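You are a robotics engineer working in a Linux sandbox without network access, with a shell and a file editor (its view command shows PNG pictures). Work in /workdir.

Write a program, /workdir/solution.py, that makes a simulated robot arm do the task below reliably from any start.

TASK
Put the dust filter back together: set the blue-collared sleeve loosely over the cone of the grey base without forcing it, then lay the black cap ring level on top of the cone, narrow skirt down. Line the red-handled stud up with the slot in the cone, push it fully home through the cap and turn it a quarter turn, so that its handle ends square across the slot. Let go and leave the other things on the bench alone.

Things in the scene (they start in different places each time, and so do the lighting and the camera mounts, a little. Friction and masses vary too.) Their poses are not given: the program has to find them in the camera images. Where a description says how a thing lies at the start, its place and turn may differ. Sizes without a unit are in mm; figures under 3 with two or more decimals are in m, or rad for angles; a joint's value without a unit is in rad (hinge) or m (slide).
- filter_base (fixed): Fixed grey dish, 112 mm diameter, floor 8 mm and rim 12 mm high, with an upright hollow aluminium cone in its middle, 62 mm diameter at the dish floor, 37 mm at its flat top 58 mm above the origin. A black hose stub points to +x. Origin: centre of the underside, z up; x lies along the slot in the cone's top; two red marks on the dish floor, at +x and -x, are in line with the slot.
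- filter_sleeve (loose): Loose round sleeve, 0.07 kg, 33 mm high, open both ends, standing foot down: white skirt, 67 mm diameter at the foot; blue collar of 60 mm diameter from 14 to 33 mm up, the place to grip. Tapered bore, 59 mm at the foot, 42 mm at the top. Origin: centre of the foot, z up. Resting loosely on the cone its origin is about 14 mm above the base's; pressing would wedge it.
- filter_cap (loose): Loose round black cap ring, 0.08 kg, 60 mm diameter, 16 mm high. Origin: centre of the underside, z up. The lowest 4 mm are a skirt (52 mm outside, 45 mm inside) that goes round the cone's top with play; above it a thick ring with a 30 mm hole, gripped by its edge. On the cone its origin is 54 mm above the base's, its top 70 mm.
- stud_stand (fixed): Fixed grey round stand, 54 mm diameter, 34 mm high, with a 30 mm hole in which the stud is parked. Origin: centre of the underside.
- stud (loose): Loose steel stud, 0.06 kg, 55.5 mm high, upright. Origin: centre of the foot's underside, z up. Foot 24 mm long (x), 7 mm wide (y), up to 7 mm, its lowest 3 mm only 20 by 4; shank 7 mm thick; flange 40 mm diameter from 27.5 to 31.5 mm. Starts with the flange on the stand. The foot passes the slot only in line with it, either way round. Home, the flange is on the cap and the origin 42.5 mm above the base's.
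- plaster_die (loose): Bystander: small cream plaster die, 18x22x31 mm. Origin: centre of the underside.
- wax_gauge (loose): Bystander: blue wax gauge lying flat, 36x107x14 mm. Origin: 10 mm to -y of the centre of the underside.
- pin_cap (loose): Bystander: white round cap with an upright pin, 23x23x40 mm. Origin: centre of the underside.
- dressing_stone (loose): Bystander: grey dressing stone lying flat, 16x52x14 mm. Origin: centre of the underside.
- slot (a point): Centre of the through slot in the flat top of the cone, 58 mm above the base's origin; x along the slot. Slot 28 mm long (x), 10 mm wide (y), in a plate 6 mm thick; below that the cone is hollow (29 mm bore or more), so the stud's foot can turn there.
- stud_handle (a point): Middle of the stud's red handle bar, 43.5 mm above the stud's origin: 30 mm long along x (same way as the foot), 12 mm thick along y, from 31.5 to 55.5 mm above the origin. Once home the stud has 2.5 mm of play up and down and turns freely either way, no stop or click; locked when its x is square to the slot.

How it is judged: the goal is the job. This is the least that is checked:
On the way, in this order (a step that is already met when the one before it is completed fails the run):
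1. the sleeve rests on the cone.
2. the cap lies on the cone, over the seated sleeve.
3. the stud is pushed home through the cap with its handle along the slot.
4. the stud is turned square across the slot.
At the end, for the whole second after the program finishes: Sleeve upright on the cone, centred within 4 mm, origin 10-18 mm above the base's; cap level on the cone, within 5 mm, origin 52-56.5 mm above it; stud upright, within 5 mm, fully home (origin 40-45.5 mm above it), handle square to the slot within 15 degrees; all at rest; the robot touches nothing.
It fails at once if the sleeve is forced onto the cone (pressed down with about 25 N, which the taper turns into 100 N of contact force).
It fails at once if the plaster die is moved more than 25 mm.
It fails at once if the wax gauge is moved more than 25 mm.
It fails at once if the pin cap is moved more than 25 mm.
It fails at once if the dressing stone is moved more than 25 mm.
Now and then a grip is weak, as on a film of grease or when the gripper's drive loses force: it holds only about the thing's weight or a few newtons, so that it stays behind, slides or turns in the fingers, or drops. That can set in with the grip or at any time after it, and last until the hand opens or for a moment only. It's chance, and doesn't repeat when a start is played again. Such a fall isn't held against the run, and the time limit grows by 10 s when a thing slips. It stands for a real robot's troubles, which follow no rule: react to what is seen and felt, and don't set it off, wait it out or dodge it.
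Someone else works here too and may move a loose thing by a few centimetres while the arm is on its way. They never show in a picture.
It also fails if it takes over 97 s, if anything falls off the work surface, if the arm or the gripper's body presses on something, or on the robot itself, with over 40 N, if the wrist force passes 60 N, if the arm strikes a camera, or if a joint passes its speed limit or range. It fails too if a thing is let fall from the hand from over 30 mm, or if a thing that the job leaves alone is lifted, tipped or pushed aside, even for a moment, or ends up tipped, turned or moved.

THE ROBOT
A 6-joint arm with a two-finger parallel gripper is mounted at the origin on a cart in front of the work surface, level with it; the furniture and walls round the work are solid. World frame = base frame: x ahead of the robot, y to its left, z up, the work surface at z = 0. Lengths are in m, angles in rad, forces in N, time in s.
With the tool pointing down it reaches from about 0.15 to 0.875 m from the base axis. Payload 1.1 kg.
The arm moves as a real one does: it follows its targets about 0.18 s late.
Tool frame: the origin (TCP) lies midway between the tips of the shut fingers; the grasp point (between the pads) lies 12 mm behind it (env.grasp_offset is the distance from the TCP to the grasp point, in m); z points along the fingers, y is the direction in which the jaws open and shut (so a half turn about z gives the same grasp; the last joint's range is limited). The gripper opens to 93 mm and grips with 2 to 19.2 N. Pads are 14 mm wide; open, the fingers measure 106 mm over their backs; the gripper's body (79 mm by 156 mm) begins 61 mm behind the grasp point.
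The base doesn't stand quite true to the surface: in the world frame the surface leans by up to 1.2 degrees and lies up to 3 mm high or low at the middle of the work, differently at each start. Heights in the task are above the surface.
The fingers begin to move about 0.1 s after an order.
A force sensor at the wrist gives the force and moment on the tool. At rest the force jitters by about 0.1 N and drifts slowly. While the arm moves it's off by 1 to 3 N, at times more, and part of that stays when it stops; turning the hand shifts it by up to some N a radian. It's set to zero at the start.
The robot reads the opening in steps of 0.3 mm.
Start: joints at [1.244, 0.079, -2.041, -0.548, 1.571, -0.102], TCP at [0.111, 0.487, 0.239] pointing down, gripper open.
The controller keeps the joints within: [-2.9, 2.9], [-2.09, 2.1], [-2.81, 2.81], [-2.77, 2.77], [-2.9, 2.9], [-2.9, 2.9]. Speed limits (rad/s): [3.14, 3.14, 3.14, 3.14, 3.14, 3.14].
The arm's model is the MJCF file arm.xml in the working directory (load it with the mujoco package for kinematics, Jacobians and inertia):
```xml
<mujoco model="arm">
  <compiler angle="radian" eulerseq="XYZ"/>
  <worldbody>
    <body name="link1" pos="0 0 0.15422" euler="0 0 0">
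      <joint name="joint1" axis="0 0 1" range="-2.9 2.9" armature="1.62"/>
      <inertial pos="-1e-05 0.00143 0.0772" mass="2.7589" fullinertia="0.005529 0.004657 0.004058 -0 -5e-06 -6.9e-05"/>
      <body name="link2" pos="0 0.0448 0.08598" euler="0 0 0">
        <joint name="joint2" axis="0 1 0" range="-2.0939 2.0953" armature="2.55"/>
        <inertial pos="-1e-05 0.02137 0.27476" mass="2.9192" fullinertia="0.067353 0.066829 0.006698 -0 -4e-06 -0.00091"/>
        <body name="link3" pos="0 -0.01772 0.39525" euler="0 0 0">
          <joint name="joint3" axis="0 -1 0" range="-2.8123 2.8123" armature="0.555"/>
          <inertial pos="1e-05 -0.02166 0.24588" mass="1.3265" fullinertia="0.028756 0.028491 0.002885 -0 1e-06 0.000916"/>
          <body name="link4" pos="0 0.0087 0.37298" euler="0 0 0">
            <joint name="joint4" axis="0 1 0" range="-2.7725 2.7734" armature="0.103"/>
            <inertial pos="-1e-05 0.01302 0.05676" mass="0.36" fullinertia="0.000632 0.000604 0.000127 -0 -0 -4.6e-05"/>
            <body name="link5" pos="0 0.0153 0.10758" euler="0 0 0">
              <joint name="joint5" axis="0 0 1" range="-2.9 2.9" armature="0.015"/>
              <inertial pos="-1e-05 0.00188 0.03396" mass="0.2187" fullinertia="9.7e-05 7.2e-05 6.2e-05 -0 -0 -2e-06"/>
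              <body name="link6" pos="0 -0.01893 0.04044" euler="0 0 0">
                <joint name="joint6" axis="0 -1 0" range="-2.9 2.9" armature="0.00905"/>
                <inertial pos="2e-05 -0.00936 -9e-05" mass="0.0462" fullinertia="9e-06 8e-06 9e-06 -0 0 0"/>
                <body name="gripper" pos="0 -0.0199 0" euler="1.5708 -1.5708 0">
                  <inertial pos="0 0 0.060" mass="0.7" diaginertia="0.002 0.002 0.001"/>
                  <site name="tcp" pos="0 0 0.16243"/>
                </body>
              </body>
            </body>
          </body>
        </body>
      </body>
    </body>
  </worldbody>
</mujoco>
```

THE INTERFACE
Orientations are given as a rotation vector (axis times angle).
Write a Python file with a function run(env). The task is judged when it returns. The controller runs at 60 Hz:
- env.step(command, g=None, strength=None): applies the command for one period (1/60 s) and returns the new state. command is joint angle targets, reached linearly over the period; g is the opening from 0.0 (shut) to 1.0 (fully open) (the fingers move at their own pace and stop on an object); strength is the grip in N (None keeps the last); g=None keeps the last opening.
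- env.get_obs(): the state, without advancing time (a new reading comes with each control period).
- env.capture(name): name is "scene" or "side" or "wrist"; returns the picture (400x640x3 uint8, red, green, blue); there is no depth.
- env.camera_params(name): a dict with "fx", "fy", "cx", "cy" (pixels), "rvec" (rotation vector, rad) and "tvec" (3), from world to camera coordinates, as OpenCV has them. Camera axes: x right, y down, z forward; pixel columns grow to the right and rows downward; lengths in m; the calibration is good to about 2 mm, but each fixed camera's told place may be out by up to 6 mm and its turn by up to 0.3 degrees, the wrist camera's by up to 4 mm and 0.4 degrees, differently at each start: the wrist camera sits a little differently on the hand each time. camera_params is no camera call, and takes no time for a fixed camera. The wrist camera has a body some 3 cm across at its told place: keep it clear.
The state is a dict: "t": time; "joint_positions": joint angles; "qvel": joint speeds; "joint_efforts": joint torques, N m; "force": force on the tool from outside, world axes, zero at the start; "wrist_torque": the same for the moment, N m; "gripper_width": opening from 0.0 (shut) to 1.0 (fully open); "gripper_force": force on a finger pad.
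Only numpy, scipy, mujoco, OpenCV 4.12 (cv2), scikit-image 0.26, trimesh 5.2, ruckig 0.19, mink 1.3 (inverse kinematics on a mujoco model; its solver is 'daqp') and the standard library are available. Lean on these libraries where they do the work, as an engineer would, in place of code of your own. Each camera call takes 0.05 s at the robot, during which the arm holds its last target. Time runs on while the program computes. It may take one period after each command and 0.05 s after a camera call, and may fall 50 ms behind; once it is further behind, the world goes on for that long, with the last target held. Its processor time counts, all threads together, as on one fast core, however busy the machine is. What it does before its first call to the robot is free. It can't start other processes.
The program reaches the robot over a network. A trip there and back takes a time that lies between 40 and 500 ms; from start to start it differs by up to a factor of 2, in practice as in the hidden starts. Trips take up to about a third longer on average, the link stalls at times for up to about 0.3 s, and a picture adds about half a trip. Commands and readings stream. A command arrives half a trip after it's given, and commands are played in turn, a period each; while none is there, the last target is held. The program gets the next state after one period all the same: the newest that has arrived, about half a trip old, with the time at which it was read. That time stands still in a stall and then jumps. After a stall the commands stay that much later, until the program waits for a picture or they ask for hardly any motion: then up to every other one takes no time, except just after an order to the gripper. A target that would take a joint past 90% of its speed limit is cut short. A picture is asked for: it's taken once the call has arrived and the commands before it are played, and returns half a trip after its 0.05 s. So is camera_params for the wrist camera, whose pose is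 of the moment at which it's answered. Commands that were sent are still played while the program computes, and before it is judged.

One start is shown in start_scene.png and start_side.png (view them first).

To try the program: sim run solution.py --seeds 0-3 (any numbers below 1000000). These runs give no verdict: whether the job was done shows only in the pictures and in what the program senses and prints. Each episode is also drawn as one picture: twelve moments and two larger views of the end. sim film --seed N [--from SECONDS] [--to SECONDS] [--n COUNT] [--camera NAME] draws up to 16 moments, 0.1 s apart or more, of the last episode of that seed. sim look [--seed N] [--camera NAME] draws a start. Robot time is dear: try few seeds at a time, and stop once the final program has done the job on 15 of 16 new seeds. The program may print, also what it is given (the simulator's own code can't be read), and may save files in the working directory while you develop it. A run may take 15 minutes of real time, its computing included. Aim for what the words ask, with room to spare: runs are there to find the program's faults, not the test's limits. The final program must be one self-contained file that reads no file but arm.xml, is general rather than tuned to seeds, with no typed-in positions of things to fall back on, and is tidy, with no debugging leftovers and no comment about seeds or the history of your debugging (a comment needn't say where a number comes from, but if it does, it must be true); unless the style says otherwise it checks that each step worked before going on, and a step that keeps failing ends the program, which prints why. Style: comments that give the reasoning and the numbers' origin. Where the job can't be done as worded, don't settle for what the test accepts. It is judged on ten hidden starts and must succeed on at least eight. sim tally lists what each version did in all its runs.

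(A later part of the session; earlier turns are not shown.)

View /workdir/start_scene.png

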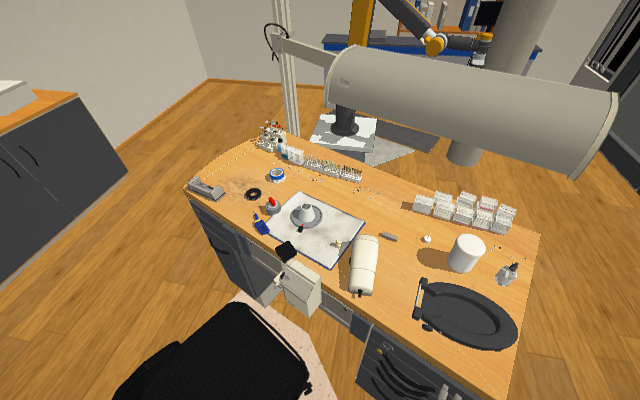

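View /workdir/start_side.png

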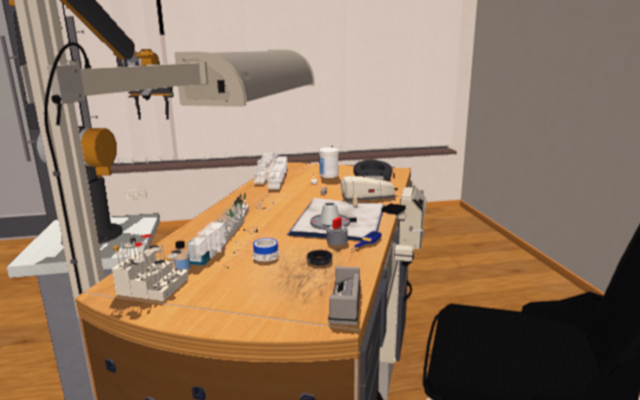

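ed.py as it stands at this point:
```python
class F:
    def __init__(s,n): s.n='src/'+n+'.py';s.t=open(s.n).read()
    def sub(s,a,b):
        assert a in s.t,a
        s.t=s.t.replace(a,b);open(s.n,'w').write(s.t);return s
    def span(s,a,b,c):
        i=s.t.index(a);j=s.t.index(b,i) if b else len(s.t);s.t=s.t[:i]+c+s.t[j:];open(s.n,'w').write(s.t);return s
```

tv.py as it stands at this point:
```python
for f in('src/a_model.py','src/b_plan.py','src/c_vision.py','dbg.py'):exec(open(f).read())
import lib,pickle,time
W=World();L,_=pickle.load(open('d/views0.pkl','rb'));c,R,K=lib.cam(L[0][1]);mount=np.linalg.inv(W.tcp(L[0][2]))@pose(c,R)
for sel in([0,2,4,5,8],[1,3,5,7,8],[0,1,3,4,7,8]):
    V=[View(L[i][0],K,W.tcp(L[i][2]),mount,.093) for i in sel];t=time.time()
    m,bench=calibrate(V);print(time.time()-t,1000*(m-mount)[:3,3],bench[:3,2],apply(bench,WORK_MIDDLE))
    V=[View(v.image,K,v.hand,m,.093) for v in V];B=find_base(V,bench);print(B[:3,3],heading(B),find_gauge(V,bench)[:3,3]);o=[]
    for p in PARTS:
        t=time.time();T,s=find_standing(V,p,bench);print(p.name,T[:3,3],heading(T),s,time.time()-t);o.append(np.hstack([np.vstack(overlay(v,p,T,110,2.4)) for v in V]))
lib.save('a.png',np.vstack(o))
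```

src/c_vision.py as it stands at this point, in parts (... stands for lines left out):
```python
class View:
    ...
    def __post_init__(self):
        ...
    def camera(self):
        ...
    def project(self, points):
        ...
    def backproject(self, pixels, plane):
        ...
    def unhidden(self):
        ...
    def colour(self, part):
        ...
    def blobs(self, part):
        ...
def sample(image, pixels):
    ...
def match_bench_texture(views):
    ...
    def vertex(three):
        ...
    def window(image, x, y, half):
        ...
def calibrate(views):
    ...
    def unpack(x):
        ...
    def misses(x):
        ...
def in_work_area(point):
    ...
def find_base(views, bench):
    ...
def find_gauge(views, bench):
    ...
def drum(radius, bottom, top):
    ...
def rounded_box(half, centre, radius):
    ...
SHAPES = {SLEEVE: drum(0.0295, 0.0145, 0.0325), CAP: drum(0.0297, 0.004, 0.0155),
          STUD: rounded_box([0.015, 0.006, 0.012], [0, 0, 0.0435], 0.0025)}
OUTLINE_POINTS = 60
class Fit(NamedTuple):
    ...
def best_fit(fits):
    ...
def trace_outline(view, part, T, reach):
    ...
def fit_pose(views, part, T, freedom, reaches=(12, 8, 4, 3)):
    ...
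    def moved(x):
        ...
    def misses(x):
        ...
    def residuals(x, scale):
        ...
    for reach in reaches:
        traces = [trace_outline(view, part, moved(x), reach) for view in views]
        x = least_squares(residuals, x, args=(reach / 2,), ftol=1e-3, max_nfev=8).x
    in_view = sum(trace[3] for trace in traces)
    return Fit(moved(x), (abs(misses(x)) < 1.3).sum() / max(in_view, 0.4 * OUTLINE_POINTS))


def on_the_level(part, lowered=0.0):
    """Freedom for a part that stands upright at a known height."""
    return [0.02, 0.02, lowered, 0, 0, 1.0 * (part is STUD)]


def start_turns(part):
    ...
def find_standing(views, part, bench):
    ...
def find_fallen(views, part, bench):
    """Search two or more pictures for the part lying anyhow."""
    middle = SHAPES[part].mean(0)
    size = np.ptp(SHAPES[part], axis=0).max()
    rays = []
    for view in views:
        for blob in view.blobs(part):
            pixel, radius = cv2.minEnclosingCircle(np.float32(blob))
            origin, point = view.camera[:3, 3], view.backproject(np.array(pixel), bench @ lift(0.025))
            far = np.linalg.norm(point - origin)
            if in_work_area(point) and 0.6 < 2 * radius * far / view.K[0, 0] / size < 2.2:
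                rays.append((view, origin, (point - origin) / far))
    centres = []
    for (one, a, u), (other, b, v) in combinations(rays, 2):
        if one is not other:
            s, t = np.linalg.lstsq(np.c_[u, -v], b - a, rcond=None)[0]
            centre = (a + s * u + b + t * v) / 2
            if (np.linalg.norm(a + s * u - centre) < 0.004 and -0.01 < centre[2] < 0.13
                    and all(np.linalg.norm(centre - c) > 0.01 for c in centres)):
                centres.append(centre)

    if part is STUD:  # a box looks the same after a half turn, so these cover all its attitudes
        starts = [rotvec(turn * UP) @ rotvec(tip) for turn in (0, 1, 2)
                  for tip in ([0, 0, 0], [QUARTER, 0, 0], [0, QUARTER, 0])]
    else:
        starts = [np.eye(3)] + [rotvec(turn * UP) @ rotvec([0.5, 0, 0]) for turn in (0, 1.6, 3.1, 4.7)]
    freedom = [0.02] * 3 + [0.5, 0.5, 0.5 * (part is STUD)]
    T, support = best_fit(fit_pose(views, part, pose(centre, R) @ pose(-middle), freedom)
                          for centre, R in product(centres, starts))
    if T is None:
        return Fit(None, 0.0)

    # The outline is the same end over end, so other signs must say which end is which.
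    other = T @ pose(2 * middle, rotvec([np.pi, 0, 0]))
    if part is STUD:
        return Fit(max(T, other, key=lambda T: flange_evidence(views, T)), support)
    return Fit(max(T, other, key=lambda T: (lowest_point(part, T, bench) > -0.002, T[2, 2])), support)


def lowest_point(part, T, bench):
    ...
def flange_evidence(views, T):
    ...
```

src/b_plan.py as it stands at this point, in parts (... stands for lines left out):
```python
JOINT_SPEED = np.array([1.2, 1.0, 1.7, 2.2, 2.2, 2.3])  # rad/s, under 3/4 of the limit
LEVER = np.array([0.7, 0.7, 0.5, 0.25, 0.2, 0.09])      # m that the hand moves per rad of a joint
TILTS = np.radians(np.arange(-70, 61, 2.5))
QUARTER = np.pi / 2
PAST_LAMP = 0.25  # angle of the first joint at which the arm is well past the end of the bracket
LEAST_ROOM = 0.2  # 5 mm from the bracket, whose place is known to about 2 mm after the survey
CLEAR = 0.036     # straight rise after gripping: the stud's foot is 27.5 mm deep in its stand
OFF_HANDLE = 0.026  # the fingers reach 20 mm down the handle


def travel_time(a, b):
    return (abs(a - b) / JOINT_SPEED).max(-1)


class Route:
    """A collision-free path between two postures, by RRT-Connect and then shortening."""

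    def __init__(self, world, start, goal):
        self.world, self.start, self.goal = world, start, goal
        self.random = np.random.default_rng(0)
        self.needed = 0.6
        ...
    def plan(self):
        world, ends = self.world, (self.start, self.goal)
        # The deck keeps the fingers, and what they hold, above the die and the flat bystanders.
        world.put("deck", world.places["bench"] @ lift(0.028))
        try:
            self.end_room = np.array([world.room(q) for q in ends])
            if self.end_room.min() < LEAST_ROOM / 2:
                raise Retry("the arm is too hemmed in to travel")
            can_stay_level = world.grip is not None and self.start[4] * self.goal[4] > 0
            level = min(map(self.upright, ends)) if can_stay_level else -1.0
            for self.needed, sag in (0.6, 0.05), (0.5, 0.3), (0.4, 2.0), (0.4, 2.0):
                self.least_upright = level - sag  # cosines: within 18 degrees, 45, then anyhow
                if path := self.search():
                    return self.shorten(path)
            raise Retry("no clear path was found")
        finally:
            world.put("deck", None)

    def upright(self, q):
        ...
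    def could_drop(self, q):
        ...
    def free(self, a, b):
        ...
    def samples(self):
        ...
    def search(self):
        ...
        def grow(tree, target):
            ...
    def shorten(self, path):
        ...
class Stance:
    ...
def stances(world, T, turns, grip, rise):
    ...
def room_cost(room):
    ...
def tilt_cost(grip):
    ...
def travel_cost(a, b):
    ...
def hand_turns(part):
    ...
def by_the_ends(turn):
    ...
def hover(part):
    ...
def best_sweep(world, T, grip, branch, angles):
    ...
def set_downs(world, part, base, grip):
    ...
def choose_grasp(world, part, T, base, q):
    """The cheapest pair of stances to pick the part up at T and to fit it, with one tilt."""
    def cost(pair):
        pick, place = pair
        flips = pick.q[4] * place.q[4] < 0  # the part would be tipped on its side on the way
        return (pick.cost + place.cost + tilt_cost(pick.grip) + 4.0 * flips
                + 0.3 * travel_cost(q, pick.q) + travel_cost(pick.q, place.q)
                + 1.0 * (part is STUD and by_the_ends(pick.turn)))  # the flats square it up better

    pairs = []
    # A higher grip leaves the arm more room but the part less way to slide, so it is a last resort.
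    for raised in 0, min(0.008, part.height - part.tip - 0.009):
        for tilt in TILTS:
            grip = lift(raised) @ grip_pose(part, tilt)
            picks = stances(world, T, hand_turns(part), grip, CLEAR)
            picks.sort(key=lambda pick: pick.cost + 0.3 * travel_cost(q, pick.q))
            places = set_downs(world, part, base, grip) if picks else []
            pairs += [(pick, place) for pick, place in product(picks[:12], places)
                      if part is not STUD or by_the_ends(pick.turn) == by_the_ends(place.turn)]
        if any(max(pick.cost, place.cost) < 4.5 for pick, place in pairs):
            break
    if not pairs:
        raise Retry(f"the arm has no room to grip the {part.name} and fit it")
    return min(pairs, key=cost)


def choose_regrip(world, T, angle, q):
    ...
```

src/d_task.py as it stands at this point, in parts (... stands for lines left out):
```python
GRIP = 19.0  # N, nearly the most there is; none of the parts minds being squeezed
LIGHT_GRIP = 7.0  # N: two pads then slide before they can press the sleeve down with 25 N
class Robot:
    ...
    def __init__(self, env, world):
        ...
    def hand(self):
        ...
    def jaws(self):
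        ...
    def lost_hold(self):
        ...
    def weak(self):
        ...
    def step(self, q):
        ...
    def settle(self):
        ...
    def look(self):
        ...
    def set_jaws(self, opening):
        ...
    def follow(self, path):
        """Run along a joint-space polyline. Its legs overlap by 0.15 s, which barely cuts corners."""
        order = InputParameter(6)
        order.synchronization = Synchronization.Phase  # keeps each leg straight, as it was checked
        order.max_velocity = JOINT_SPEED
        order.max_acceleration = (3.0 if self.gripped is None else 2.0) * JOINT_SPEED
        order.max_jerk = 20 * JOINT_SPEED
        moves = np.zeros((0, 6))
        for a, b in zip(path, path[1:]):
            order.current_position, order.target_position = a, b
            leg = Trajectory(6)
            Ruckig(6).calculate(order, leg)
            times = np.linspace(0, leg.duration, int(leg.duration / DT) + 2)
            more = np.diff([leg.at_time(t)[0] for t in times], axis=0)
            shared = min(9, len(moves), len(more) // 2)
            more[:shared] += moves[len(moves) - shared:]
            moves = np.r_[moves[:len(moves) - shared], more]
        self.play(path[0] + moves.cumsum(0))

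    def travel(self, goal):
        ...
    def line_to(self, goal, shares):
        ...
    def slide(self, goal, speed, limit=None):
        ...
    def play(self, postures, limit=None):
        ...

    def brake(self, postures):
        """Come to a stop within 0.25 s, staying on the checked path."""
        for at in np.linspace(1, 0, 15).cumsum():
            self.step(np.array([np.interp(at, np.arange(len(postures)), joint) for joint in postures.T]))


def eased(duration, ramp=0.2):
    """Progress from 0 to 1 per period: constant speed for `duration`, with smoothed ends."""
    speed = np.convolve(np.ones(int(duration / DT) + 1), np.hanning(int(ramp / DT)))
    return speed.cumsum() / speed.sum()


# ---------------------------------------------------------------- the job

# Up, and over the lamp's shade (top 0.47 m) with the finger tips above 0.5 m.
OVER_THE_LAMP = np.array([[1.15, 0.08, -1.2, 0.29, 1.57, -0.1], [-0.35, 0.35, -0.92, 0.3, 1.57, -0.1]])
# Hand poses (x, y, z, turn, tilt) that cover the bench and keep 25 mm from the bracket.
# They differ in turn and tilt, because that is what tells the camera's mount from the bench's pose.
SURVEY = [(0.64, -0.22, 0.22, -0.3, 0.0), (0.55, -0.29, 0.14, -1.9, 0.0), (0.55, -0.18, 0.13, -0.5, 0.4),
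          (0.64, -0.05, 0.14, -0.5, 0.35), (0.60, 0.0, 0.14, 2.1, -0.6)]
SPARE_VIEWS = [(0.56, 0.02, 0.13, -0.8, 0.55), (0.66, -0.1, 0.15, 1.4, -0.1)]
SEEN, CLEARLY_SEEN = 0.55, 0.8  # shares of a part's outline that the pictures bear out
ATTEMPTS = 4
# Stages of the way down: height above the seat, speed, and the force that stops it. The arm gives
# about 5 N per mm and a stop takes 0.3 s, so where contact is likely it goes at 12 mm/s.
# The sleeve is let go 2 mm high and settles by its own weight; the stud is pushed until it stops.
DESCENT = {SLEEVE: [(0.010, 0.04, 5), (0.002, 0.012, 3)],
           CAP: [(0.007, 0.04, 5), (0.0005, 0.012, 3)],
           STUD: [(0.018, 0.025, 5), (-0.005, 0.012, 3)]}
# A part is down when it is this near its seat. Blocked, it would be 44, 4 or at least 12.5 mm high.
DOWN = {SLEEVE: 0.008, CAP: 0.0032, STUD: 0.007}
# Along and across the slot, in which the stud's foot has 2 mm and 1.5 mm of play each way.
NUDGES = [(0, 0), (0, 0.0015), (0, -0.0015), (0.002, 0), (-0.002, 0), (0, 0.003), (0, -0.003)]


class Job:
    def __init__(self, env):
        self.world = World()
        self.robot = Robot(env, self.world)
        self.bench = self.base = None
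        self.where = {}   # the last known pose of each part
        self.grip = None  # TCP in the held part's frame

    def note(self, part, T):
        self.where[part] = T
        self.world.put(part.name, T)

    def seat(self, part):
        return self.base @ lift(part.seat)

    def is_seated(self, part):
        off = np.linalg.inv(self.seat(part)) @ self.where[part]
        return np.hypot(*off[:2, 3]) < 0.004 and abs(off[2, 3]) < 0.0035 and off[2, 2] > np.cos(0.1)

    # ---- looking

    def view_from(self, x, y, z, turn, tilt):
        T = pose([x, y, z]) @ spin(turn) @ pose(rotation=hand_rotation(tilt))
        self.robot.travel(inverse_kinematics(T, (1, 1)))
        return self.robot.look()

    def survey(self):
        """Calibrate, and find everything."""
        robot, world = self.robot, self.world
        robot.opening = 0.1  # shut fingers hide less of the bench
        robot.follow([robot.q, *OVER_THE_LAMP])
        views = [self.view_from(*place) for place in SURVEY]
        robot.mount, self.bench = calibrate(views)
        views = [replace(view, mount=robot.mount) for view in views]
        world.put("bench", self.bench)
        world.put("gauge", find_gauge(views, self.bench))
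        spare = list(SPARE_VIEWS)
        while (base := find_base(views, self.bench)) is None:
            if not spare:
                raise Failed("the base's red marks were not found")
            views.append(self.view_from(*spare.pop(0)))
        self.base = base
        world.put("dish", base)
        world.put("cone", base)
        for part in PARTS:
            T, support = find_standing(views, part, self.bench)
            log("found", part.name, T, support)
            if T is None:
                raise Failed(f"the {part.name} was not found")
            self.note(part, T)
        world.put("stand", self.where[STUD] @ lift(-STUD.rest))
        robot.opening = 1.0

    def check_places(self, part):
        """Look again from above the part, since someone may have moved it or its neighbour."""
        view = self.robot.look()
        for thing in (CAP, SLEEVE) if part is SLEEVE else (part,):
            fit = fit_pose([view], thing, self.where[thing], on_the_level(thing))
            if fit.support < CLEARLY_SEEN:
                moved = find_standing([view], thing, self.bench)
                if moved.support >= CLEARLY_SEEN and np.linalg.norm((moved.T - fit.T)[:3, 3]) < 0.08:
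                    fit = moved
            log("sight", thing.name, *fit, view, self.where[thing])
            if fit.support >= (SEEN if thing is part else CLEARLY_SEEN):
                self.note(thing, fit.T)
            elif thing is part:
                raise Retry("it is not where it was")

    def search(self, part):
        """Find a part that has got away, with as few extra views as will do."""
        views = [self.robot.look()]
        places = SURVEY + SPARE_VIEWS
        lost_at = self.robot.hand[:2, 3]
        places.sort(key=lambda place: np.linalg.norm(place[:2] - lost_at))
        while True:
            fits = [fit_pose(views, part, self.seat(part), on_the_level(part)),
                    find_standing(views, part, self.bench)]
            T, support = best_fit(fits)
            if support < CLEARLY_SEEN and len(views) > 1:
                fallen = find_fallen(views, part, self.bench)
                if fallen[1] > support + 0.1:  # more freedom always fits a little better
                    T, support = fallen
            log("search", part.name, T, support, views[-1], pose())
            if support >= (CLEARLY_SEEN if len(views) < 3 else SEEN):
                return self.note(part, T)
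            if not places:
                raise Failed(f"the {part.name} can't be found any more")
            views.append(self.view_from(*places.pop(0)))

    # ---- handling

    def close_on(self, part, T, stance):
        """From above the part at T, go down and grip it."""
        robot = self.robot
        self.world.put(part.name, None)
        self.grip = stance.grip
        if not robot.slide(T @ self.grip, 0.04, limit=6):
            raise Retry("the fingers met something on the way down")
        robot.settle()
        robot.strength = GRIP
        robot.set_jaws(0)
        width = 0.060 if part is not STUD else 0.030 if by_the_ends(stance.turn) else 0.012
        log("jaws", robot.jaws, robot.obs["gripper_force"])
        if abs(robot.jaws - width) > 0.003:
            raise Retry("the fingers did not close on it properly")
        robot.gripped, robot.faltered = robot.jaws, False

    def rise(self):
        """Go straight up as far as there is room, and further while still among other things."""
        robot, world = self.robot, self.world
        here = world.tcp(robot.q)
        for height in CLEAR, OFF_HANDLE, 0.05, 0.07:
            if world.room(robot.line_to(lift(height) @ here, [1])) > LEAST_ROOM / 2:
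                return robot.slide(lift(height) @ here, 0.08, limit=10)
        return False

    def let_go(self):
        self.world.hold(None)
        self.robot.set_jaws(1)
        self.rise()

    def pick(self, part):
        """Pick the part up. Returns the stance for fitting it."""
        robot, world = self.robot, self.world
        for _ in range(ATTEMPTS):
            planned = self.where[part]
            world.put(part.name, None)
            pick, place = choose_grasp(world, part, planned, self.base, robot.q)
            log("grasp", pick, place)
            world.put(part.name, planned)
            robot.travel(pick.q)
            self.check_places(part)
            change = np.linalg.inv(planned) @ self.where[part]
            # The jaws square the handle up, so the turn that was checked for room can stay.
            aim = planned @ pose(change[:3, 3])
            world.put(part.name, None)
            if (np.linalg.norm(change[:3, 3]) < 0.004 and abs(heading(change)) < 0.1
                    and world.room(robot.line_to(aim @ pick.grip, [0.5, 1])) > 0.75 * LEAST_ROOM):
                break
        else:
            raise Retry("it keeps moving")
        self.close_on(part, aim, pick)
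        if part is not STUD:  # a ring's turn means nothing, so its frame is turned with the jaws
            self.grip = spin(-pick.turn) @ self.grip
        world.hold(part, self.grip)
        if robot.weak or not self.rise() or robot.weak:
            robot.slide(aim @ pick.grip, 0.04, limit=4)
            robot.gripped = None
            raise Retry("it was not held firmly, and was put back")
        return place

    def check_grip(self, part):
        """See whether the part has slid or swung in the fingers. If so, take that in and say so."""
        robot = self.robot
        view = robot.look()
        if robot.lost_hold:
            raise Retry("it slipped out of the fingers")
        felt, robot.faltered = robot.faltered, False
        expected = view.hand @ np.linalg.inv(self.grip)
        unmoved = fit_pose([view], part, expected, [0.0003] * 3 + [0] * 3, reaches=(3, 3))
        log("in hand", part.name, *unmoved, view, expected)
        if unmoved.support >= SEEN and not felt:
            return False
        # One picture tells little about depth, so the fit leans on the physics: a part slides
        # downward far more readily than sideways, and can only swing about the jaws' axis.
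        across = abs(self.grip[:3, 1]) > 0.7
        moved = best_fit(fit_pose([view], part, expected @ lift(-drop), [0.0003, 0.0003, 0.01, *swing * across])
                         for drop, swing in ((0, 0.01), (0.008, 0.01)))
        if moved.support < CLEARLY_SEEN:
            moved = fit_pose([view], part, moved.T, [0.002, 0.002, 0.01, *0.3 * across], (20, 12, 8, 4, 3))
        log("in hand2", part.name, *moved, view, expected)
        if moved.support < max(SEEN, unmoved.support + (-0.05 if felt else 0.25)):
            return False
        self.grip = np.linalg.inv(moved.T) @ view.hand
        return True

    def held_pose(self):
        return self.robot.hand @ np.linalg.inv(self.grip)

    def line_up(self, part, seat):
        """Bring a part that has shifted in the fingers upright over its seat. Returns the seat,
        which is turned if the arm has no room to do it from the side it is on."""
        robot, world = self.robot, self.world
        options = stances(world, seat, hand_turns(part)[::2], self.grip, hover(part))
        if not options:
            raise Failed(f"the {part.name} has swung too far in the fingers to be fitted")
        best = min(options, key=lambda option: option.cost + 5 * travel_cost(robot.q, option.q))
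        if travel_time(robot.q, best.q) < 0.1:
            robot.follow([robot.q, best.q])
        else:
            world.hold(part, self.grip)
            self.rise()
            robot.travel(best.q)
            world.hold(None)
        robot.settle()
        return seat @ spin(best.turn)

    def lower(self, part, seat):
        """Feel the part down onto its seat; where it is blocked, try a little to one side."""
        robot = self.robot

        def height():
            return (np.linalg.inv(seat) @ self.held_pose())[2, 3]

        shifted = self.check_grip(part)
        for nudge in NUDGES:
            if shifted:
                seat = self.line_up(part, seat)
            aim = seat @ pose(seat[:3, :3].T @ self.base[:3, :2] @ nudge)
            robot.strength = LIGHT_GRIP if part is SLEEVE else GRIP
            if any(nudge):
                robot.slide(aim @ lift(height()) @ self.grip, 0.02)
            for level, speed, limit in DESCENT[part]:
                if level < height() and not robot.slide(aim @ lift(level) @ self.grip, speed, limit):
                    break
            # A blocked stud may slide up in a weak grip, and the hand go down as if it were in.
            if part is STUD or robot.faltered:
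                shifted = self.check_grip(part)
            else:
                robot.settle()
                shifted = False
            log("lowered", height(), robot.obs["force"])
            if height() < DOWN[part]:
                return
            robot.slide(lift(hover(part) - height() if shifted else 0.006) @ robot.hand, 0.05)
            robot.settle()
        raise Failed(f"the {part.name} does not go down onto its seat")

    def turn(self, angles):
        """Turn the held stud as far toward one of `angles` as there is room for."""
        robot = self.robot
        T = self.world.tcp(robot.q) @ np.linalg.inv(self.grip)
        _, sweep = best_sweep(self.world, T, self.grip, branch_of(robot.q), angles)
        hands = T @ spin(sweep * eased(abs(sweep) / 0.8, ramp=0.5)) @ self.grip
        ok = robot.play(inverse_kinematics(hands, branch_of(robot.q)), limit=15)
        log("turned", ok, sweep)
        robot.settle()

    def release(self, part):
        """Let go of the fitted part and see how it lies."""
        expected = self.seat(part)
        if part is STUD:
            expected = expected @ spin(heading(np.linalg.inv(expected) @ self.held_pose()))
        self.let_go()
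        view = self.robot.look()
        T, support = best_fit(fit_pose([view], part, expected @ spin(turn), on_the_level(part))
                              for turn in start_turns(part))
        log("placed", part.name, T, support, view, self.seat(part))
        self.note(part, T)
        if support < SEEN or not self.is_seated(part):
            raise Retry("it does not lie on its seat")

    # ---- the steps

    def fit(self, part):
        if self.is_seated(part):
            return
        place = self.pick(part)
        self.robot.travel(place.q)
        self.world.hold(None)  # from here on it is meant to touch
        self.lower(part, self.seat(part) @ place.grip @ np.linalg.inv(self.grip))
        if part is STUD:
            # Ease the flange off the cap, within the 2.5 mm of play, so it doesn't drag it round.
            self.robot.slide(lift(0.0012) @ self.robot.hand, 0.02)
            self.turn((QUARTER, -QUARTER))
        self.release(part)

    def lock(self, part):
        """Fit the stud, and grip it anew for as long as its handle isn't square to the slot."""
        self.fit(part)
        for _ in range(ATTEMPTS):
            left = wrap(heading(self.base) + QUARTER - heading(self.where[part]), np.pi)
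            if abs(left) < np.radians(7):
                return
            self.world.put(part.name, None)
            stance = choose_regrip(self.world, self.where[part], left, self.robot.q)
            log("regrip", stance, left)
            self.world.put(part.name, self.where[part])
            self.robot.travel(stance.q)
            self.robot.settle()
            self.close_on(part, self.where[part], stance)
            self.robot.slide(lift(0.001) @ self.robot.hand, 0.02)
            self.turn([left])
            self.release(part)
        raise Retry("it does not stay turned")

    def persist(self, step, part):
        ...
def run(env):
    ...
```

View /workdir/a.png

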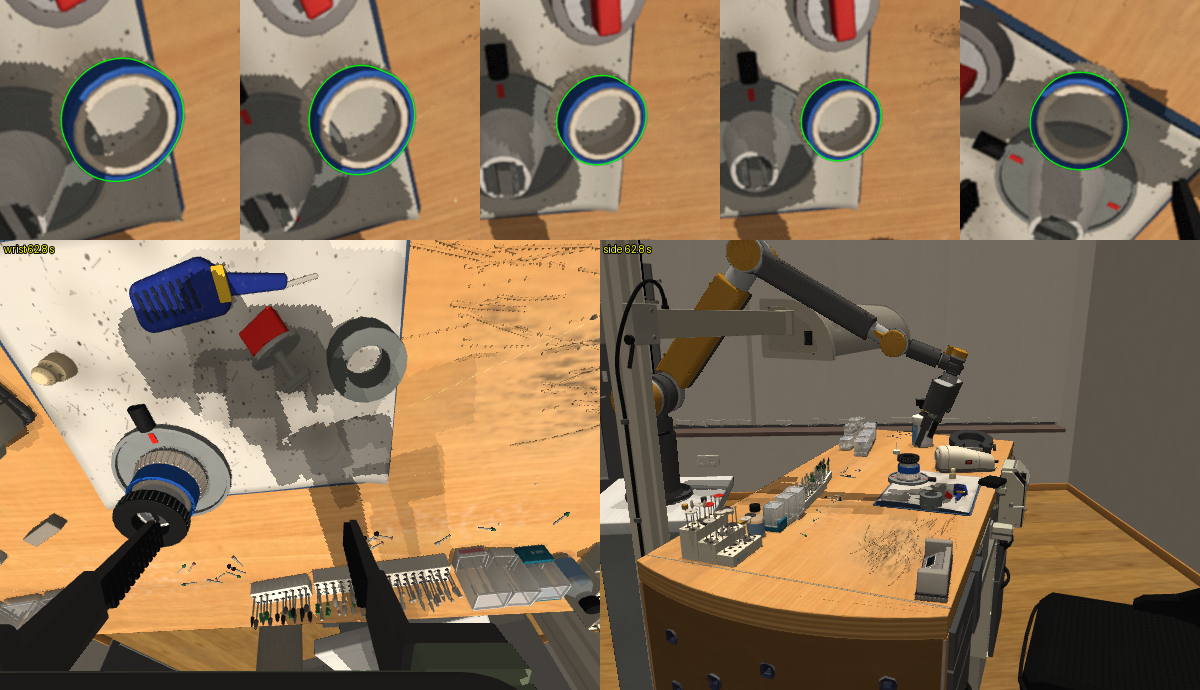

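```bash
cd /workdir; cat > feas4.py <<'E'
exec(open('src/a_model.py').read()+open('src/b_plan.py').read())
import time,pickle,sys
np.set_printoptions(precision=2,suppress=True,linewidth=170)
W=World();LAY=pickle.load(open("d/lay.pkl","rb"));q=np.array([-.2,.6,-1.5,-.2,1.6,0]);rng=np.random.default_rng(0)
TILTS=np.radians(np.arange(-115,116,2.5))
def grip_pose(part, tilt):
    R = hand_rotation(tilt); return pose(.045 * UP + 0.006 * R[:, 2], R)
A=pose([0,0,0],rotvec([np.radians(120),0,0]));Bp=pose([0,0,0],rotvec([0,np.radians(102),0]))
A[2,3]=.02*np.cos(np.radians(30))+.0315*.5;Bp[2,3]=.02*np.cos(np.radians(12))+.0315*np.sin(np.radians(12))
n=np.zeros((2,2))
for k in range(48):
    P=LAY[k][0];B=pose([*P[0],0])@spin(LAY[k][1])
    W.put('dish',B);W.put('cone',B);W.put('stand',pose([*P[3],0]));[W.put(p.name,B@lift(p.seat)) for p in PARTS[:2]];s=''
    for j in(0,0,0,1):
        while True:
            c=P[0]+(P[3]-P[0])*rng.random()+rng.normal(0,.04,2)
            if np.hypot(*(c-P[0]))>.08 and np.hypot(*(c-P[3]))>.055:break
        T=spin(rng.uniform(0,6.3))@(A,Bp)[j];T[:2,3]=c-.035*T[:2,2];n[j,1]+=1
        try:a,b=choose_grasp(W,STUD,T,B,q);s+=' %4d:%4.1f'%(np.degrees(np.arctan2(-a.grip[2,0],-a.grip[2,2])),a.cost+b.cost);n[j,0]+=1
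        except Retry:s+=' ----X----'
    if k<12:print(k+4,P[0],P[3],s)
print(n)
E
python feas4.py
```

```text
4 [0.67 0.06] [ 0.63 -0.06]  ----X---- ----X---- ----X---- ----X----
5 [ 0.61 -0.01] [ 0.69 -0.1 ]  ----X---- ----X---- ----X---- ----X----
6 [0.5  0.07] [ 0.64 -0.06]  ----X---- ----X---- ----X---- ----X----
7 [0.62 0.07] [ 0.63 -0.14]  ----X---- ----X---- ----X----  -62: 3.5
8 [0.54 0.07] [ 0.55 -0.05]   -82: 3.1 ----X---- ----X---- ----X----
9 [0.64 0.03] [ 0.66 -0.11]  ----X---- ----X---- ----X---- ----X----
10 [ 0.62 -0.06] [ 0.69 -0.16]  ----X---- ----X---- ----X---- ----X----
11 [ 0.68 -0.08] [ 0.57 -0.12]  ----X---- ----X---- ----X---- ----X----
12 [0.58 0.15] [ 0.53 -0.06]  ----X---- ----X---- ----X----  -59: 3.3
13 [0.53 0.13] [ 0.66 -0.07]  ----X---- ----X---- ----X----  -59: 7.5
14 [ 0.62 -0.01] [ 0.61 -0.15]  ----X---- ----X---- ----X---- ----X----
15 [0.7  0.04] [ 0.62 -0.07]  ----X---- ----X---- ----X---- ----X----
[[  7. 144.]
 [  6.  48.]]
```

```bash
cd /workdir; python - <<'E'
from ed import F
f=F('c_vision')
f.span('    other = T @ pose(2 * middle',None,'''    return Fit(T if T[2, 2] > 0 else T @ pose(2 * middle, rotvec([np.pi, 0, 0])), support)


def toppled(part, T, bench):
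    """Whether a part found at T is on its side, or so low that it must be upside down."""
    T = np.linalg.inv(bench) @ T
    below_colour = SHAPES[part][:, 2].min()
    return T[2, 2] < 0.6 or T[2, 3] < -0.6 * below_colour
''').sub("so other signs must say which end is which.","so take the reading that is right way up.")
f=F('b_plan')
f.sub('''                if path := self.search():
                    return self.shorten(path)
''','''                if path := self.search():
                    paths = [self.shorten(path)]
                    while len(paths) < 3 and duration(paths[0]) > 2 and (path := self.search()):
                        paths.append(self.shorten(path))
                    return min(paths, key=duration)
''').sub('class Route:','''def duration(path):
    """Starting and stopping add about 0.4 s to each leg."""
    return sum(travel_time(a, b) + 0.4 for a, b in zip(path, path[1:]))


class Route:''')
f.span('    def cost(pair)','    pairs = []','''    def cost(pair):
        pick, place = pair
        # Changing the wrist's branch tips the part on its side. A dropped ring can usually be
        # picked up again but a dropped stud can't, so its carry counts for more.
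        carry = travel_cost(pick.q, place.q) + 4.0 * (pick.q[4] * place.q[4] < 0)
        if part is STUD:
            carry = 1.5 * carry + by_the_ends(pick.turn)  # the flats square it up better
        return pick.cost + place.cost + tilt_cost(pick.grip) + 0.3 * travel_cost(q, pick.q) + carry

''')
f=F('d_task')
f.sub('def eased(duration,','def eased(seconds,').sub('for `duration`','for `seconds`').sub('int(duration / DT)','int(seconds / DT)').sub('else 2.0) * JOINT','else 2.5) * JOINT')
f.sub("in the held part's frame\n","in the held part's frame\n        self.views = []   # taken since a part was last touched\n")
f.sub('''            T, support = find_standing(views, part, self.bench)
            log("found", part.name, T, support)
            if T is None:
                raise Failed(f"the {part.name} was not found")
            self.note(part, T)
''','''            fit = Fit(None, 0.0)
            for first in range(len(views) - 1):  # if it was moved meanwhile, only the later ones agree
                if fit.support < CLEARLY_SEEN:
                    fit = best_fit([fit, find_standing(views[first:], part, self.bench)])
            log("found", part.name, *fit)
            if fit.T is None:
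                raise Failed(f"the {part.name} was not found")
            self.note(part, fit.T)
''')
f.sub('''        view = self.robot.look()
        for thing''','''        view = self.robot.look()
        self.views.append(view)
        for thing''')
f.span('        views = [self.robot.look()]','    # ---- handling','''        views = self.views
        views.append(self.robot.look())
        lost_at = self.robot.hand[:2, 3]
        places = sorted(SURVEY + SPARE_VIEWS, key=lambda place: np.linalg.norm(place[:2] - lost_at))
        while True:
            fit = best_fit([find_standing(views, part, self.bench), self.find_seated(views, part)])
            if fit.support < 0.9 and len(views) > 1:
                fallen = find_fallen(views, part, self.bench)
                if fallen.support > fit.support + 0.1:  # more freedom always fits a little better
                    fit = fallen
            log("search", part.name, *fit, views[-1], pose())
            if fit.support >= (CLEARLY_SEEN if len(views) < 3 else SEEN):
                if not toppled(part, fit.T, self.bench):
                    self.note(part, fit.T)
                    return
                if len(views) > 3:
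                    raise Failed(f"the {part.name} has fallen over, and the arm has no room to right it")
            if not places:
                raise Failed(f"the {part.name} can't be found any more")
            views.append(self.view_from(*places.pop(0)))

    def find_seated(self, views, part):
        return best_fit(fit_pose(views, part, self.seat(part) @ spin(turn), on_the_level(part))
                        for turn in start_turns(part))

''')
f.sub("        self.grip = stance.grip\n","        self.grip, self.views = stance.grip, []\n")
f.sub('"""Pick the part up. Returns the stance for fitting it."""','"""Bring the part to just above its seat. Returns the seat, turned as the part now is."""').sub('def pick(self','def fetch(self')
f.span('        self.close_on(part, aim, pick)','    def check_grip','''        world.hold(part, pick.grip)
        lifted = self.clear_above(aim @ pick.grip)
        carry = Route(world, robot.line_to(lifted, [1])[0], place.q).plan()
        self.close_on(part, aim, pick)
        if robot.weak or not robot.slide(lifted, 0.08, limit=10) or robot.weak:
            robot.slide(aim @ pick.grip, 0.025, limit=4)
            robot.gripped = None
            raise Retry("it was not held firmly, and was put back")
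        robot.follow(carry)
        if part is not STUD:  # a ring's turn means nothing, so its frame is lined up with the jaws
            self.grip = spin(-pick.turn) @ self.grip
        return self.seat(part) @ place.grip @ np.linalg.inv(self.grip)

''')
f.span('    def rise','    def fetch','''    def clear_above(self, hand):
        """A pose straight above a hand pose, from which the arm is free to travel."""
        for height in CLEAR, OFF_HANDLE, 0.05, 0.07:
            if self.world.room(self.robot.line_to(lift(height) @ hand, [1])) > LEAST_ROOM / 2:
                return lift(height) @ hand
        return hand

    def rise(self):
        self.robot.slide(self.clear_above(self.world.tcp(self.robot.q)), 0.08, limit=10)

    def let_go(self):
        self.world.hold(None)
        self.robot.set_jaws(1)
        self.rise()

''')
f.sub('''        shifted = self.check_grip(part)
        for nudge''','''        shifted = self.check_grip(part)
        down = DOWN[part]
        for nudge''').sub('''            if shifted:
                seat = self.line_up(part, seat)
''','''            if shifted:
                seat = self.line_up(part, seat)
                down = max(down, 0.007)  # how far it slid is only known to a few mm
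''')
f.span('    def turn(self','    # ---- the steps','''    def turn(self, angles):
        """Turn the held stud as far toward one of `angles` as there is room for."""
        robot = self.robot
        # Ease the flange off the cap, by half the 2.5 mm of play, so that nothing rubs.
        robot.slide(lift(0.0012) @ robot.hand, 0.02)
        T, branch = self.world.tcp(robot.q) @ np.linalg.inv(self.grip), branch_of(robot.q)
        _, sweep = best_sweep(self.world, T, self.grip, branch, angles)

        def postures(shares):
            return inverse_kinematics(T @ spin(sweep * shares) @ self.grip, branch)

        tenths = postures(np.linspace(0, 1, 11))
        seconds = max(abs(sweep) / 0.8, 12 * travel_time(tenths[:-1], tenths[1:]).max())
        robot.play(postures(eased(seconds, ramp=0.5)), limit=15)
        log("turned", sweep)
        robot.settle()

    def release(self, part):
        """Let go of the fitted part and see how it lies."""
        self.let_go()
        self.views = [self.robot.look()]
        fit = self.find_seated(self.views, part)
        log("placed", part.name, *fit, self.views[0], self.seat(part))
        self.note(part, fit.T)
        if fit.support < SEEN or not self.is_seated(part):
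            raise Retry("it does not lie on its seat")

''')
f.span('        place = self.pick(part)','        self.release(part)','''        seat = self.fetch(part)
        self.world.hold(None)  # from here on it is meant to touch
        self.lower(part, seat)
        if part is STUD:
            self.turn((QUARTER, -QUARTER))
''')
f.sub("            self.robot.slide(lift(0.001) @ self.robot.hand, 0.02)\n","")
F('c_vision').sub('def on_the_level(part, lowered=0.0)','def on_the_level(part)').sub('0.02, lowered, 0','0.02, 0, 0')
E
cat > src/head.py <<'E'
"""Reassemble the dust filter: sleeve onto the cone, cap onto its top, stud in and a quarter turn.

The bracket of the bench lamp crosses the arm's path at elbow height, and for most places on the
bench it rules out a hand that points straight down. So each part is gripped with the hand leant
about the jaws' axis, which leaves the part upright. The lean and the arm's branch are chosen, and
the moves between are planned, on a collision model.

All seeing is done with the wrist camera. Its mount is off by more than the stud's play in the
slot, and the bench's lean shifts the bracket by up to 11 mm, so both are measured first.
"""
E
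cat > mk.sh <<'E'
cat src/head.py src/a_model.py src/b_plan.py src/c_vision.py src/d_task.py > all.tmp
cat all.tmp dbg_run.py > dev.py; grep -v '^ *log("' all.tmp > solution.py; rm all.tmp
E
sh mk.sh; python feas2.py | grep -E "FAIL|NOG|\*"; sim run dev.py --seeds 11-18 | grep -v -E "found|bench|jaws|sight|in hand |drawn"
```

```text
9  | -45 ++++ c0.5,0.4 (0.24) 1/0.5/0.00 3/3.1/0.13 | -35 -+-+ c0.0,0.0 (0.17) 3/3.5/0.20 3/2.8/0.85** |  52 +-+- c0.3,2.3 (0.08) 2/1.9/0.06 2/1.0/0.02
20  | -22 ++++ c0.5,0.2 (0.27) 1/0.8/0.00 2/1.2/0.02 | -45 -+-+ c0.4,0.0 (0.25) 4/4.3/0.33 4/3.7/1.10* |  22 -+++ c0.5,2.2 (0.05) 3/3.0/0.13 4/3.8/0.24
28  | -25 -+-+ c0.1,0.0 (0.21) 3/3.9/0.15 3/2.4/0.58* |  27 -+-+ c0.3,0.0 (0.21) 2/1.8/0.01 2/1.1/0.01 | -47 +-++ c0.1,0.0 (0.09) 2/2.2/0.07 2/2.6/0.12
42  | -50 -+-+ c0.6,0.4 (0.17) 3/4.1/0.15 4/4.2/0.54* | -37 ++++ c1.6,0.5 (0.25) 3/2.9/0.20 2/1.3/0.06 |  27 ++++ c0.8,0.2 (0.10) 2/1.5/0.02 2/1.1/0.01
seed 11: ran (56.65 s, 2.07 s of it while the program computed)
  peaks (forces smoothed over 0.04 s; joint_speed as a share of its limit): {'wrist_N': 6.07, 'joint_speed': 0.74}
  printed:
    11.3 grasp {turn 350 tilt 45 [-0.4   0.61 -1.74 -0.02  1.41 -0.16] c0.0} {turn 20 tilt 45 [-0.2   1.78  0.7   1.27  1.58  0.02] c0.0}
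    23.7 lowered 0.002269 [ 0.288  0.22  -0.116]
    25.3 placed sleeve <[3.  0.5 0. ] r[-0. -0. -0.]> 0.75
    25.3 grasp {turn 30 tilt -45 [-1.    1.23 -0.83  2.59 -2.36  1.64] c0.4} {turn 80 tilt -45 [-0.39  1.34 -0.39  2.64 -2.29  2.06] c0.0}
    35.1 lowered 0.0007696 [-0.287 -0.289 -0.702]
    36.6 placed cap <[ 0.2  0.1 -0. ] r[-0. -0. -0.]> 0.95
    36.6 grasp {turn 0 tilt 10 [-0.26  0.57 -1.87 -0.76  1.43 -0.87] c0.7} {turn 0 tilt 10 [-0.21  0.7  -1.45 -0.43  1.63  0.35] c0.1}
    49.9 lowered 4.57e-05 [-0.659  0.579  5.664]
    52.8 turned -1.571
    54.9 placed stud <[0.8 0.5 0. ] r[-0.   0.  89.2]> 1
    Done: the sleeve and the cap are on and the stud is locked.
    closest (0.0143, ('camera', 'drawer'), 23.55)
    d/r768743.pkl
seed 12: ran (59.69 s, 2.27 s of it while the program computed)
  peaks (forces smoothed over 0.04 s; joint_speed as a share of its limit): {'wrist_N': 7.07, 'joint_speed': 0.74}
  printed:
    11.3 grasp {turn 50 tilt 15 [-0.36  0.63 -1.85 -0.84  1.32 -1.22] c0.3} {turn 70 tilt 15 [ 0.21  0.61 -1.71 -0.54  1.41 -0.6 ] c0.0}
    21.8 lowered 0.002195 [-0.527  0.065 -0.42 ]
    23.4 placed sleeve <[ 0.3  0.4 -0. ] r[ 0. -0. -0.]> 0.85
    23.4 grasp {turn 180 tilt 25 [-0.22  0.68 -1.67  1.92 -1.66 -0.2 ] c0.0} {turn 180 tilt 25 [ 0.24  0.99 -0.97  2.39 -1.31  0.58] c0.0}
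    32.7 lowered 0.0008448 [-0.147  0.015 -0.609]
    34.3 placed cap <[-0.1  0.   0. ] r[ 0. -0. -0.]> 1
    34.3 grasp {turn 270 tilt 30 [-0.3   0.56 -1.76 -0.34  1.88  0.59] c0.0} {turn 90 tilt 30 [ 0.29  0.61 -1.6  -0.3   1.16 -0.82] c0.0}
    39.8 WEAK 11.374883204698563 0.029760599226804126
    The stud: it was not held firmly, and was put back.
    43.6 search stud <[551.6 -57.7   8. ] r[-0.6 -0.6 34.8]> 1
    43.6 grasp {turn 270 tilt 30 [-0.3   0.56 -1.77 -0.34  1.88  0.59] c0.0} {turn 90 tilt 30 [ 0.29  0.61 -1.6  -0.3   1.16 -0.82] c0.0}
    52.9 lowered -0.000814 [-0.679  0.786  6.591]
    55.7 turned 1.571
    58.0 placed stud <[-0.7  0.8 -0. ] r[ 0.  0. 90.]> 1
    Done: the sleeve and the cap are on and the stud is locked.
    closest (0.015300000000000001, ('forearm', 'switch'), 17.8)
    d/r1334270.pkl
seed 13: ran (60.61 s, 1.95 s of it while the program computed)
  peaks (forces smoothed over 0.04 s; joint_speed as a share of its limit): {'wrist_N': 7.93, 'joint_speed': 0.74}; upsets: ['filter_sleeve was moved 32 mm at 4.8 s']
  printed:
    11.2 grasp {turn 350 tilt 20 [-0.46  0.6  -1.8  -0.47  1.48 -0.27] c0.0} {turn 90 tilt 20 [ 0.24  0.52 -1.88 -0.64  1.28 -1.02] c0.0}
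    21.8 lowered 0.0021 [ 0.206  0.16  -0.348]
    23.7 placed sleeve <[-0.2 -0.2  0. ] r[ 0. -0.  0.]> 0.8333
    23.7 grasp {turn 150 tilt 28 [-0.46  0.63 -1.74  1.87 -1.54  0.06] c0.4} {turn 200 tilt 28 [ 0.15  0.78 -1.32  2.14 -1.54  0.08] c0.0}
    29.6 WEAK 8.644884322602593 0.05982181056701032
    31.4 in hand2 cap <[-0.   0.1 -2.2] r[-0.   0.1  0. ]> 0.8913
    33.7 lowered 0.0007878 [ 0.35  -0.211 -1.086]
    35.3 placed cap <[-0.7 -0.3  0. ] r[ 0. -0.  0.]> 0.9667
    35.3 grasp {turn 270 tilt 12 [-0.23  0.74 -1.53 -0.57  1.76  1.03] c2.4} {turn 90 tilt 12 [ 0.2   0.44 -1.92 -0.67  1.39 -1.07] c4.5}
    47.6 lowered -0.0007402 [-0.138  0.117  6.867]
    49.4 turned 0.6981
    51.7 placed stud <[0.7 0.7 0. ] r[ 0.  0. 40.]> 0.95
    51.7 regrip {turn 90 tilt 30 [ 0.31  0.51 -2.04 -1.02  1.06 -1.69] c0.0} 0.873
    56.5 turned 0.873
    58.9 placed stud <[0.2 1.  0. ] r[-0.   0.  90.6]> 0.9833
    Done: the sleeve and the cap are on and the stud is locked.
    closest (0.0092, ('upper_arm', 'hinge'), 40.5583)
    d/r1385959.pkl
seed 14: ran (54.39 s, 1.88 s of it while the program computed)
  peaks (forces smoothed over 0.04 s; joint_speed as a share of its limit): {'wrist_N': 7.22, 'joint_speed': 0.74}
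  printed:
    11.4 grasp {turn 130 tilt -25 [-0.47  0.56 -1.86 -0.45  1.74 -2.77] c0.0} {turn 90 tilt -25 [-0.2   0.65 -1.64 -0.46  1.92 -2.25] c0.0}
    20.5 lowered 0.0022 [ 0.062 -0.112 -0.64 ]
    22.2 placed sleeve <[-0.  -0.3  0. ] r[-0.  0. -0.]> 1
    22.2 grasp {turn 270 tilt -38 [-0.37  1.41 -0.31  2.71 -0.96 -2.02] c0.2} {turn 270 tilt -38 [ 0.08  1.2  -0.66  2.6  -0.96 -2.  ] c1.4}
    33.6 lowered 0.0008347 [-0.003 -0.253 -1.062]
    35.2 placed cap <[-0.2 -0.2  0. ] r[-0.  0. -0.]> 0.9833
    35.2 grasp {turn 90 tilt 25 [-0.18  0.68 -1.72 -0.79  1.13 -1.44] c0.5} {turn 270 tilt 25 [-0.2   0.6  -1.62 -0.39  1.92  0.89] c0.2}
    47.6 lowered -2.815e-05 [ 0.13  -0.347  5.395]
    50.5 turned 1.571
    52.7 placed stud <[ 0.9 -0.4  0. ] r[-0.   0.  89.5]> 0.9833
    Done: the sleeve and the cap are on and the stud is locked.
    closest (0.0086, ('elbow', 'hinge'), 35.8333)
    d/r796802.pkl
seed 15: ran (55.3 s, 1.63 s of it while the program computed)
  peaks (forces smoothed over 0.04 s; joint_speed as a share of its limit): {'wrist_N': 5.89, 'joint_speed': 0.74}
  printed:
    11.4 grasp {turn 350 tilt 25 [-0.58  0.53 -1.94 -0.48  1.42 -0.38] c0.0} {turn 110 tilt 25 [ 0.09  0.8  -1.41 -0.52  1.17 -1.25] c0.7}
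    21.6 lowered 0.002147 [ 0.13  -0.146 -0.238]
    23.3 placed sleeve <[0.1 0.1 0. ] r[ 0. -0.  0.]> 0.8
    23.3 grasp {turn 290 tilt -30 [-0.41  1.3  -0.48  2.56 -1.22 -2.4 ] c0.0} {turn 0 tilt -30 [ 0.06  1.37 -0.2   2.7  -1.3  -2.59] c0.0}
    34.5 lowered 0.0007976 [-0.001 -0.544 -0.329]
    36.2 placed cap <[ 0.1 -0.3  0. ] r[ 0. -0.  0.]> 0.95
    36.2 grasp {turn 0 tilt 20 [-0.17  0.7  -1.53 -0.32  1.48 -0.3 ] c0.6} {turn 0 tilt 20 [-0.07  0.8  -1.22 -0.14  1.75  0.45] c1.3}
    42.2 WEAK 10.685500502586365 0.012024484536082475
    44.1 in hand2 stud <[ 0.   0.2 -3.3] r[-0. -0.  0.]> 1
    48.4 lowered -0.0003748 [ 0.357 -0.448  6.071]
    51.3 turned 1.571
    53.6 placed stud <[0.8 0.6 0. ] r[-0.  -0.  89.8]> 1
    Done: the sleeve and the cap are on and the stud is locked.
    closest (0.0126, ('forearm', 'hinge'), 50.0)
    d/r253232.pkl
seed 16: ran (50.36 s, 1.82 s of it while the program computed)
  peaks (forces smoothed over 0.04 s; joint_speed as a share of its limit): {'wrist_N': 6.41, 'joint_speed': 0.74}; upsets: ['filter_sleeve was moved 20 mm at 4.8 s']
  printed:
    11.3 grasp {turn 120 tilt -20 [-0.52  0.58 -1.83 -0.53  1.74 -2.64] c0.0} {turn 120 tilt -20 [-0.18  0.68 -1.59 -0.52  1.86 -2.12] c0.6}
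    21.1 lowered 0.002391 [ 0.183 -1.342  0.275]
    22.8 placed sleeve <[ 0.3 -0.7  0. ] r[ 0. -0.  0.]> 1
    22.8 grasp {turn 110 tilt -35 [-0.81  0.51 -1.95 -0.32  1.79 -2.8 ] c0.3} {turn 100 tilt -35 [-0.26  0.7  -1.66 -0.62  2.15 -1.87] c0.2}
    31.2 lowered 0.0007022 [-0.157  0.089 -0.687]
    32.9 placed cap <[0.3 0.1 0. ] r[ 0. -0.  0.]> 1
    32.9 grasp {turn 270 tilt 28 [-0.31  0.65 -1.58 -0.2   1.74  0.34] c0.0} {turn 270 tilt 28 [-0.23  0.61 -1.73 -0.74  2.04  1.52] c0.9}
    43.7 lowered -6.945e-05 [-1.133  0.393  6.192]
    46.5 turned 1.571
    48.7 placed stud <[0.6 0.5 0. ] r[ 0.  -0.  89.2]> 1
    Done: the sleeve and the cap are on and the stud is locked.
    closest (0.0156, ('forearm', 'bracket'), 21.05)
    d/r198862.pkl
seed 17: ran (60.05 s, 1.53 s of it while the program computed)
  peaks (forces smoothed over 0.04 s; joint_speed as a share of its limit): {'wrist_N': 6.06, 'joint_speed': 0.74}
  printed:
    11.4 grasp {turn 170 tilt -32 [-0.58  0.49 -1.97 -0.36  1.37  2.79] c0.4} {turn 280 tilt -32 [ 0.1   0.79 -1.51 -0.68  1.02  1.67] c1.4}
    19.5 WEAK 8.524859898204795 0.05982181056701032
    20.5 in hand2 sleeve <[-0.8 -0.1 -4.5] r[-0.  -0.2  0. ]> 0.8913
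    23.9 lowered 0.002041 [ 0.    -1.869  0.356]
    25.6 placed sleeve <[-0.3 -0.3  0. ] r[-0. -0.  0.]> 0.9833
    25.6 grasp {turn 30 tilt 15 [-0.52  0.63 -1.9  -0.83  1.36 -1.03] c1.4} {turn 350 tilt 15 [-0.07  0.81 -1.32 -0.31  1.66  0.25] c1.4}
    34.9 lowered 0.0006981 [ 0.282 -0.376 -0.612]
    36.6 placed cap <[ 0.4 -0.1 -0. ] r[-0. -0.  0.]> 1
    36.6 grasp {turn 0 tilt 15 [-0.25  0.68 -1.57 -0.42  1.56 -0.12] c0.0} {turn 0 tilt 15 [-0.06  0.77 -1.29 -0.23  1.61  0.09] c3.4}
    40.3 WEAK 8.206435739994049 0.012024484536082475
    42.3 in hand2 stud <[ 0.1  0.1 -4.3] r[-0. -0. -0.]> 1
    46.7 lowered -0.001053 [0.546 0.072 5.755]
    48.5 turned -0.6981
    50.7 placed stud <[ 1.4 -0.8 -0. ] r[ -0.   -0.  -39.9]> 0.9833
    50.7 regrip {turn 90 tilt 15 [-0.01  0.77 -1.35 -0.35  1.42 -0.71] c1.4} -0.8753
    56.1 turned -0.8753
    58.3 placed stud <[ 1.6 -0.7 -0. ] r[-0.   0.  89.7]> 0.9833
    Done: the sleeve and the cap are on and the stud is locked.
    closest (0.01, ('upper_arm', 'bracket'), 30.2917)
    d/r326439.pkl
seed 18: ran (68.62 s, 2.58 s of it while the program computed)
  peaks (forces smoothed over 0.04 s; joint_speed as a share of its limit): {'wrist_N': 8.11, 'joint_speed': 0.74}; upsets: ['filter_sleeve was moved 35 mm at 7.3 s']
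  printed:
    11.8 grasp {turn 140 tilt -40 [-0.3   0.56 -1.83 -0.18  1.83 -2.83] c0.1} {turn 130 tilt -40 [-0.19  0.67 -1.67 -0.48  2.22 -2.06] c1.0}
    16.5 WEAK 8.79182810895145 0.06042303479381444
    The sleeve: it was not held firmly, and was put back.
    20.3 search sleeve <[477.7 -38.4   0.1] r[ 0.3 -0.9  0. ]> 0.9667
    20.3 grasp {turn 140 tilt -40 [-0.29  0.56 -1.84 -0.18  1.83 -2.83] c0.1} {turn 130 tilt -40 [-0.19  0.67 -1.67 -0.48  2.22 -2.06] c1.0}
    23.6 WEAK 11.392069380381145 0.05982181056701032
    The sleeve: it was not held firmly, and was put back.
    27.5 search sleeve <[477.9 -38.    0.1] r[ 0.3 -0.9  0. ]> 1
    27.5 grasp {turn 140 tilt -40 [-0.29  0.56 -1.84 -0.18  1.83 -2.83] c0.1} {turn 130 tilt -40 [-0.19  0.67 -1.67 -0.48  2.22 -2.06] c1.0}
    35.1 lowered 0.00217 [ 0.253 -0.988  0.242]
    36.8 placed sleeve <[ 0.3 -0.3 -0. ] r[ 0. -0.  0.]> 1
    36.8 grasp {turn 240 tilt -40 [-0.57  1.26 -0.75  2.66 -0.89 -1.63] c0.2} {turn 330 tilt -40 [ 0.18  1.18 -0.68  2.55 -0.93 -2.03] c0.0}
    48.9 lowered 0.0008361 [ 0.922 -0.683 -0.461]
    50.5 placed cap <[-0.3 -0.1 -0. ] r[ 0. -0.  0.]> 1
    50.5 grasp {turn 0 tilt 22 [-0.15  0.75 -1.41 -0.24  1.44 -0.34] c1.0} {turn 0 tilt 22 [-0.06  0.64 -1.49 -0.22  1.74  0.41] c0.8}
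    61.7 lowered -0.0001694 [ 0.762 -0.13   5.887]
    64.6 turned 1.571
    66.8 placed stud <[0.9 0.9 0. ] r[-0.  -0.  90.3]> 1
    Done: the sleeve and the cap are on and the stud is locked.
    closest (0.0126, ('upper_arm', 'hinge'), 55.4)
    d/r1678439.pkl
8 run
```

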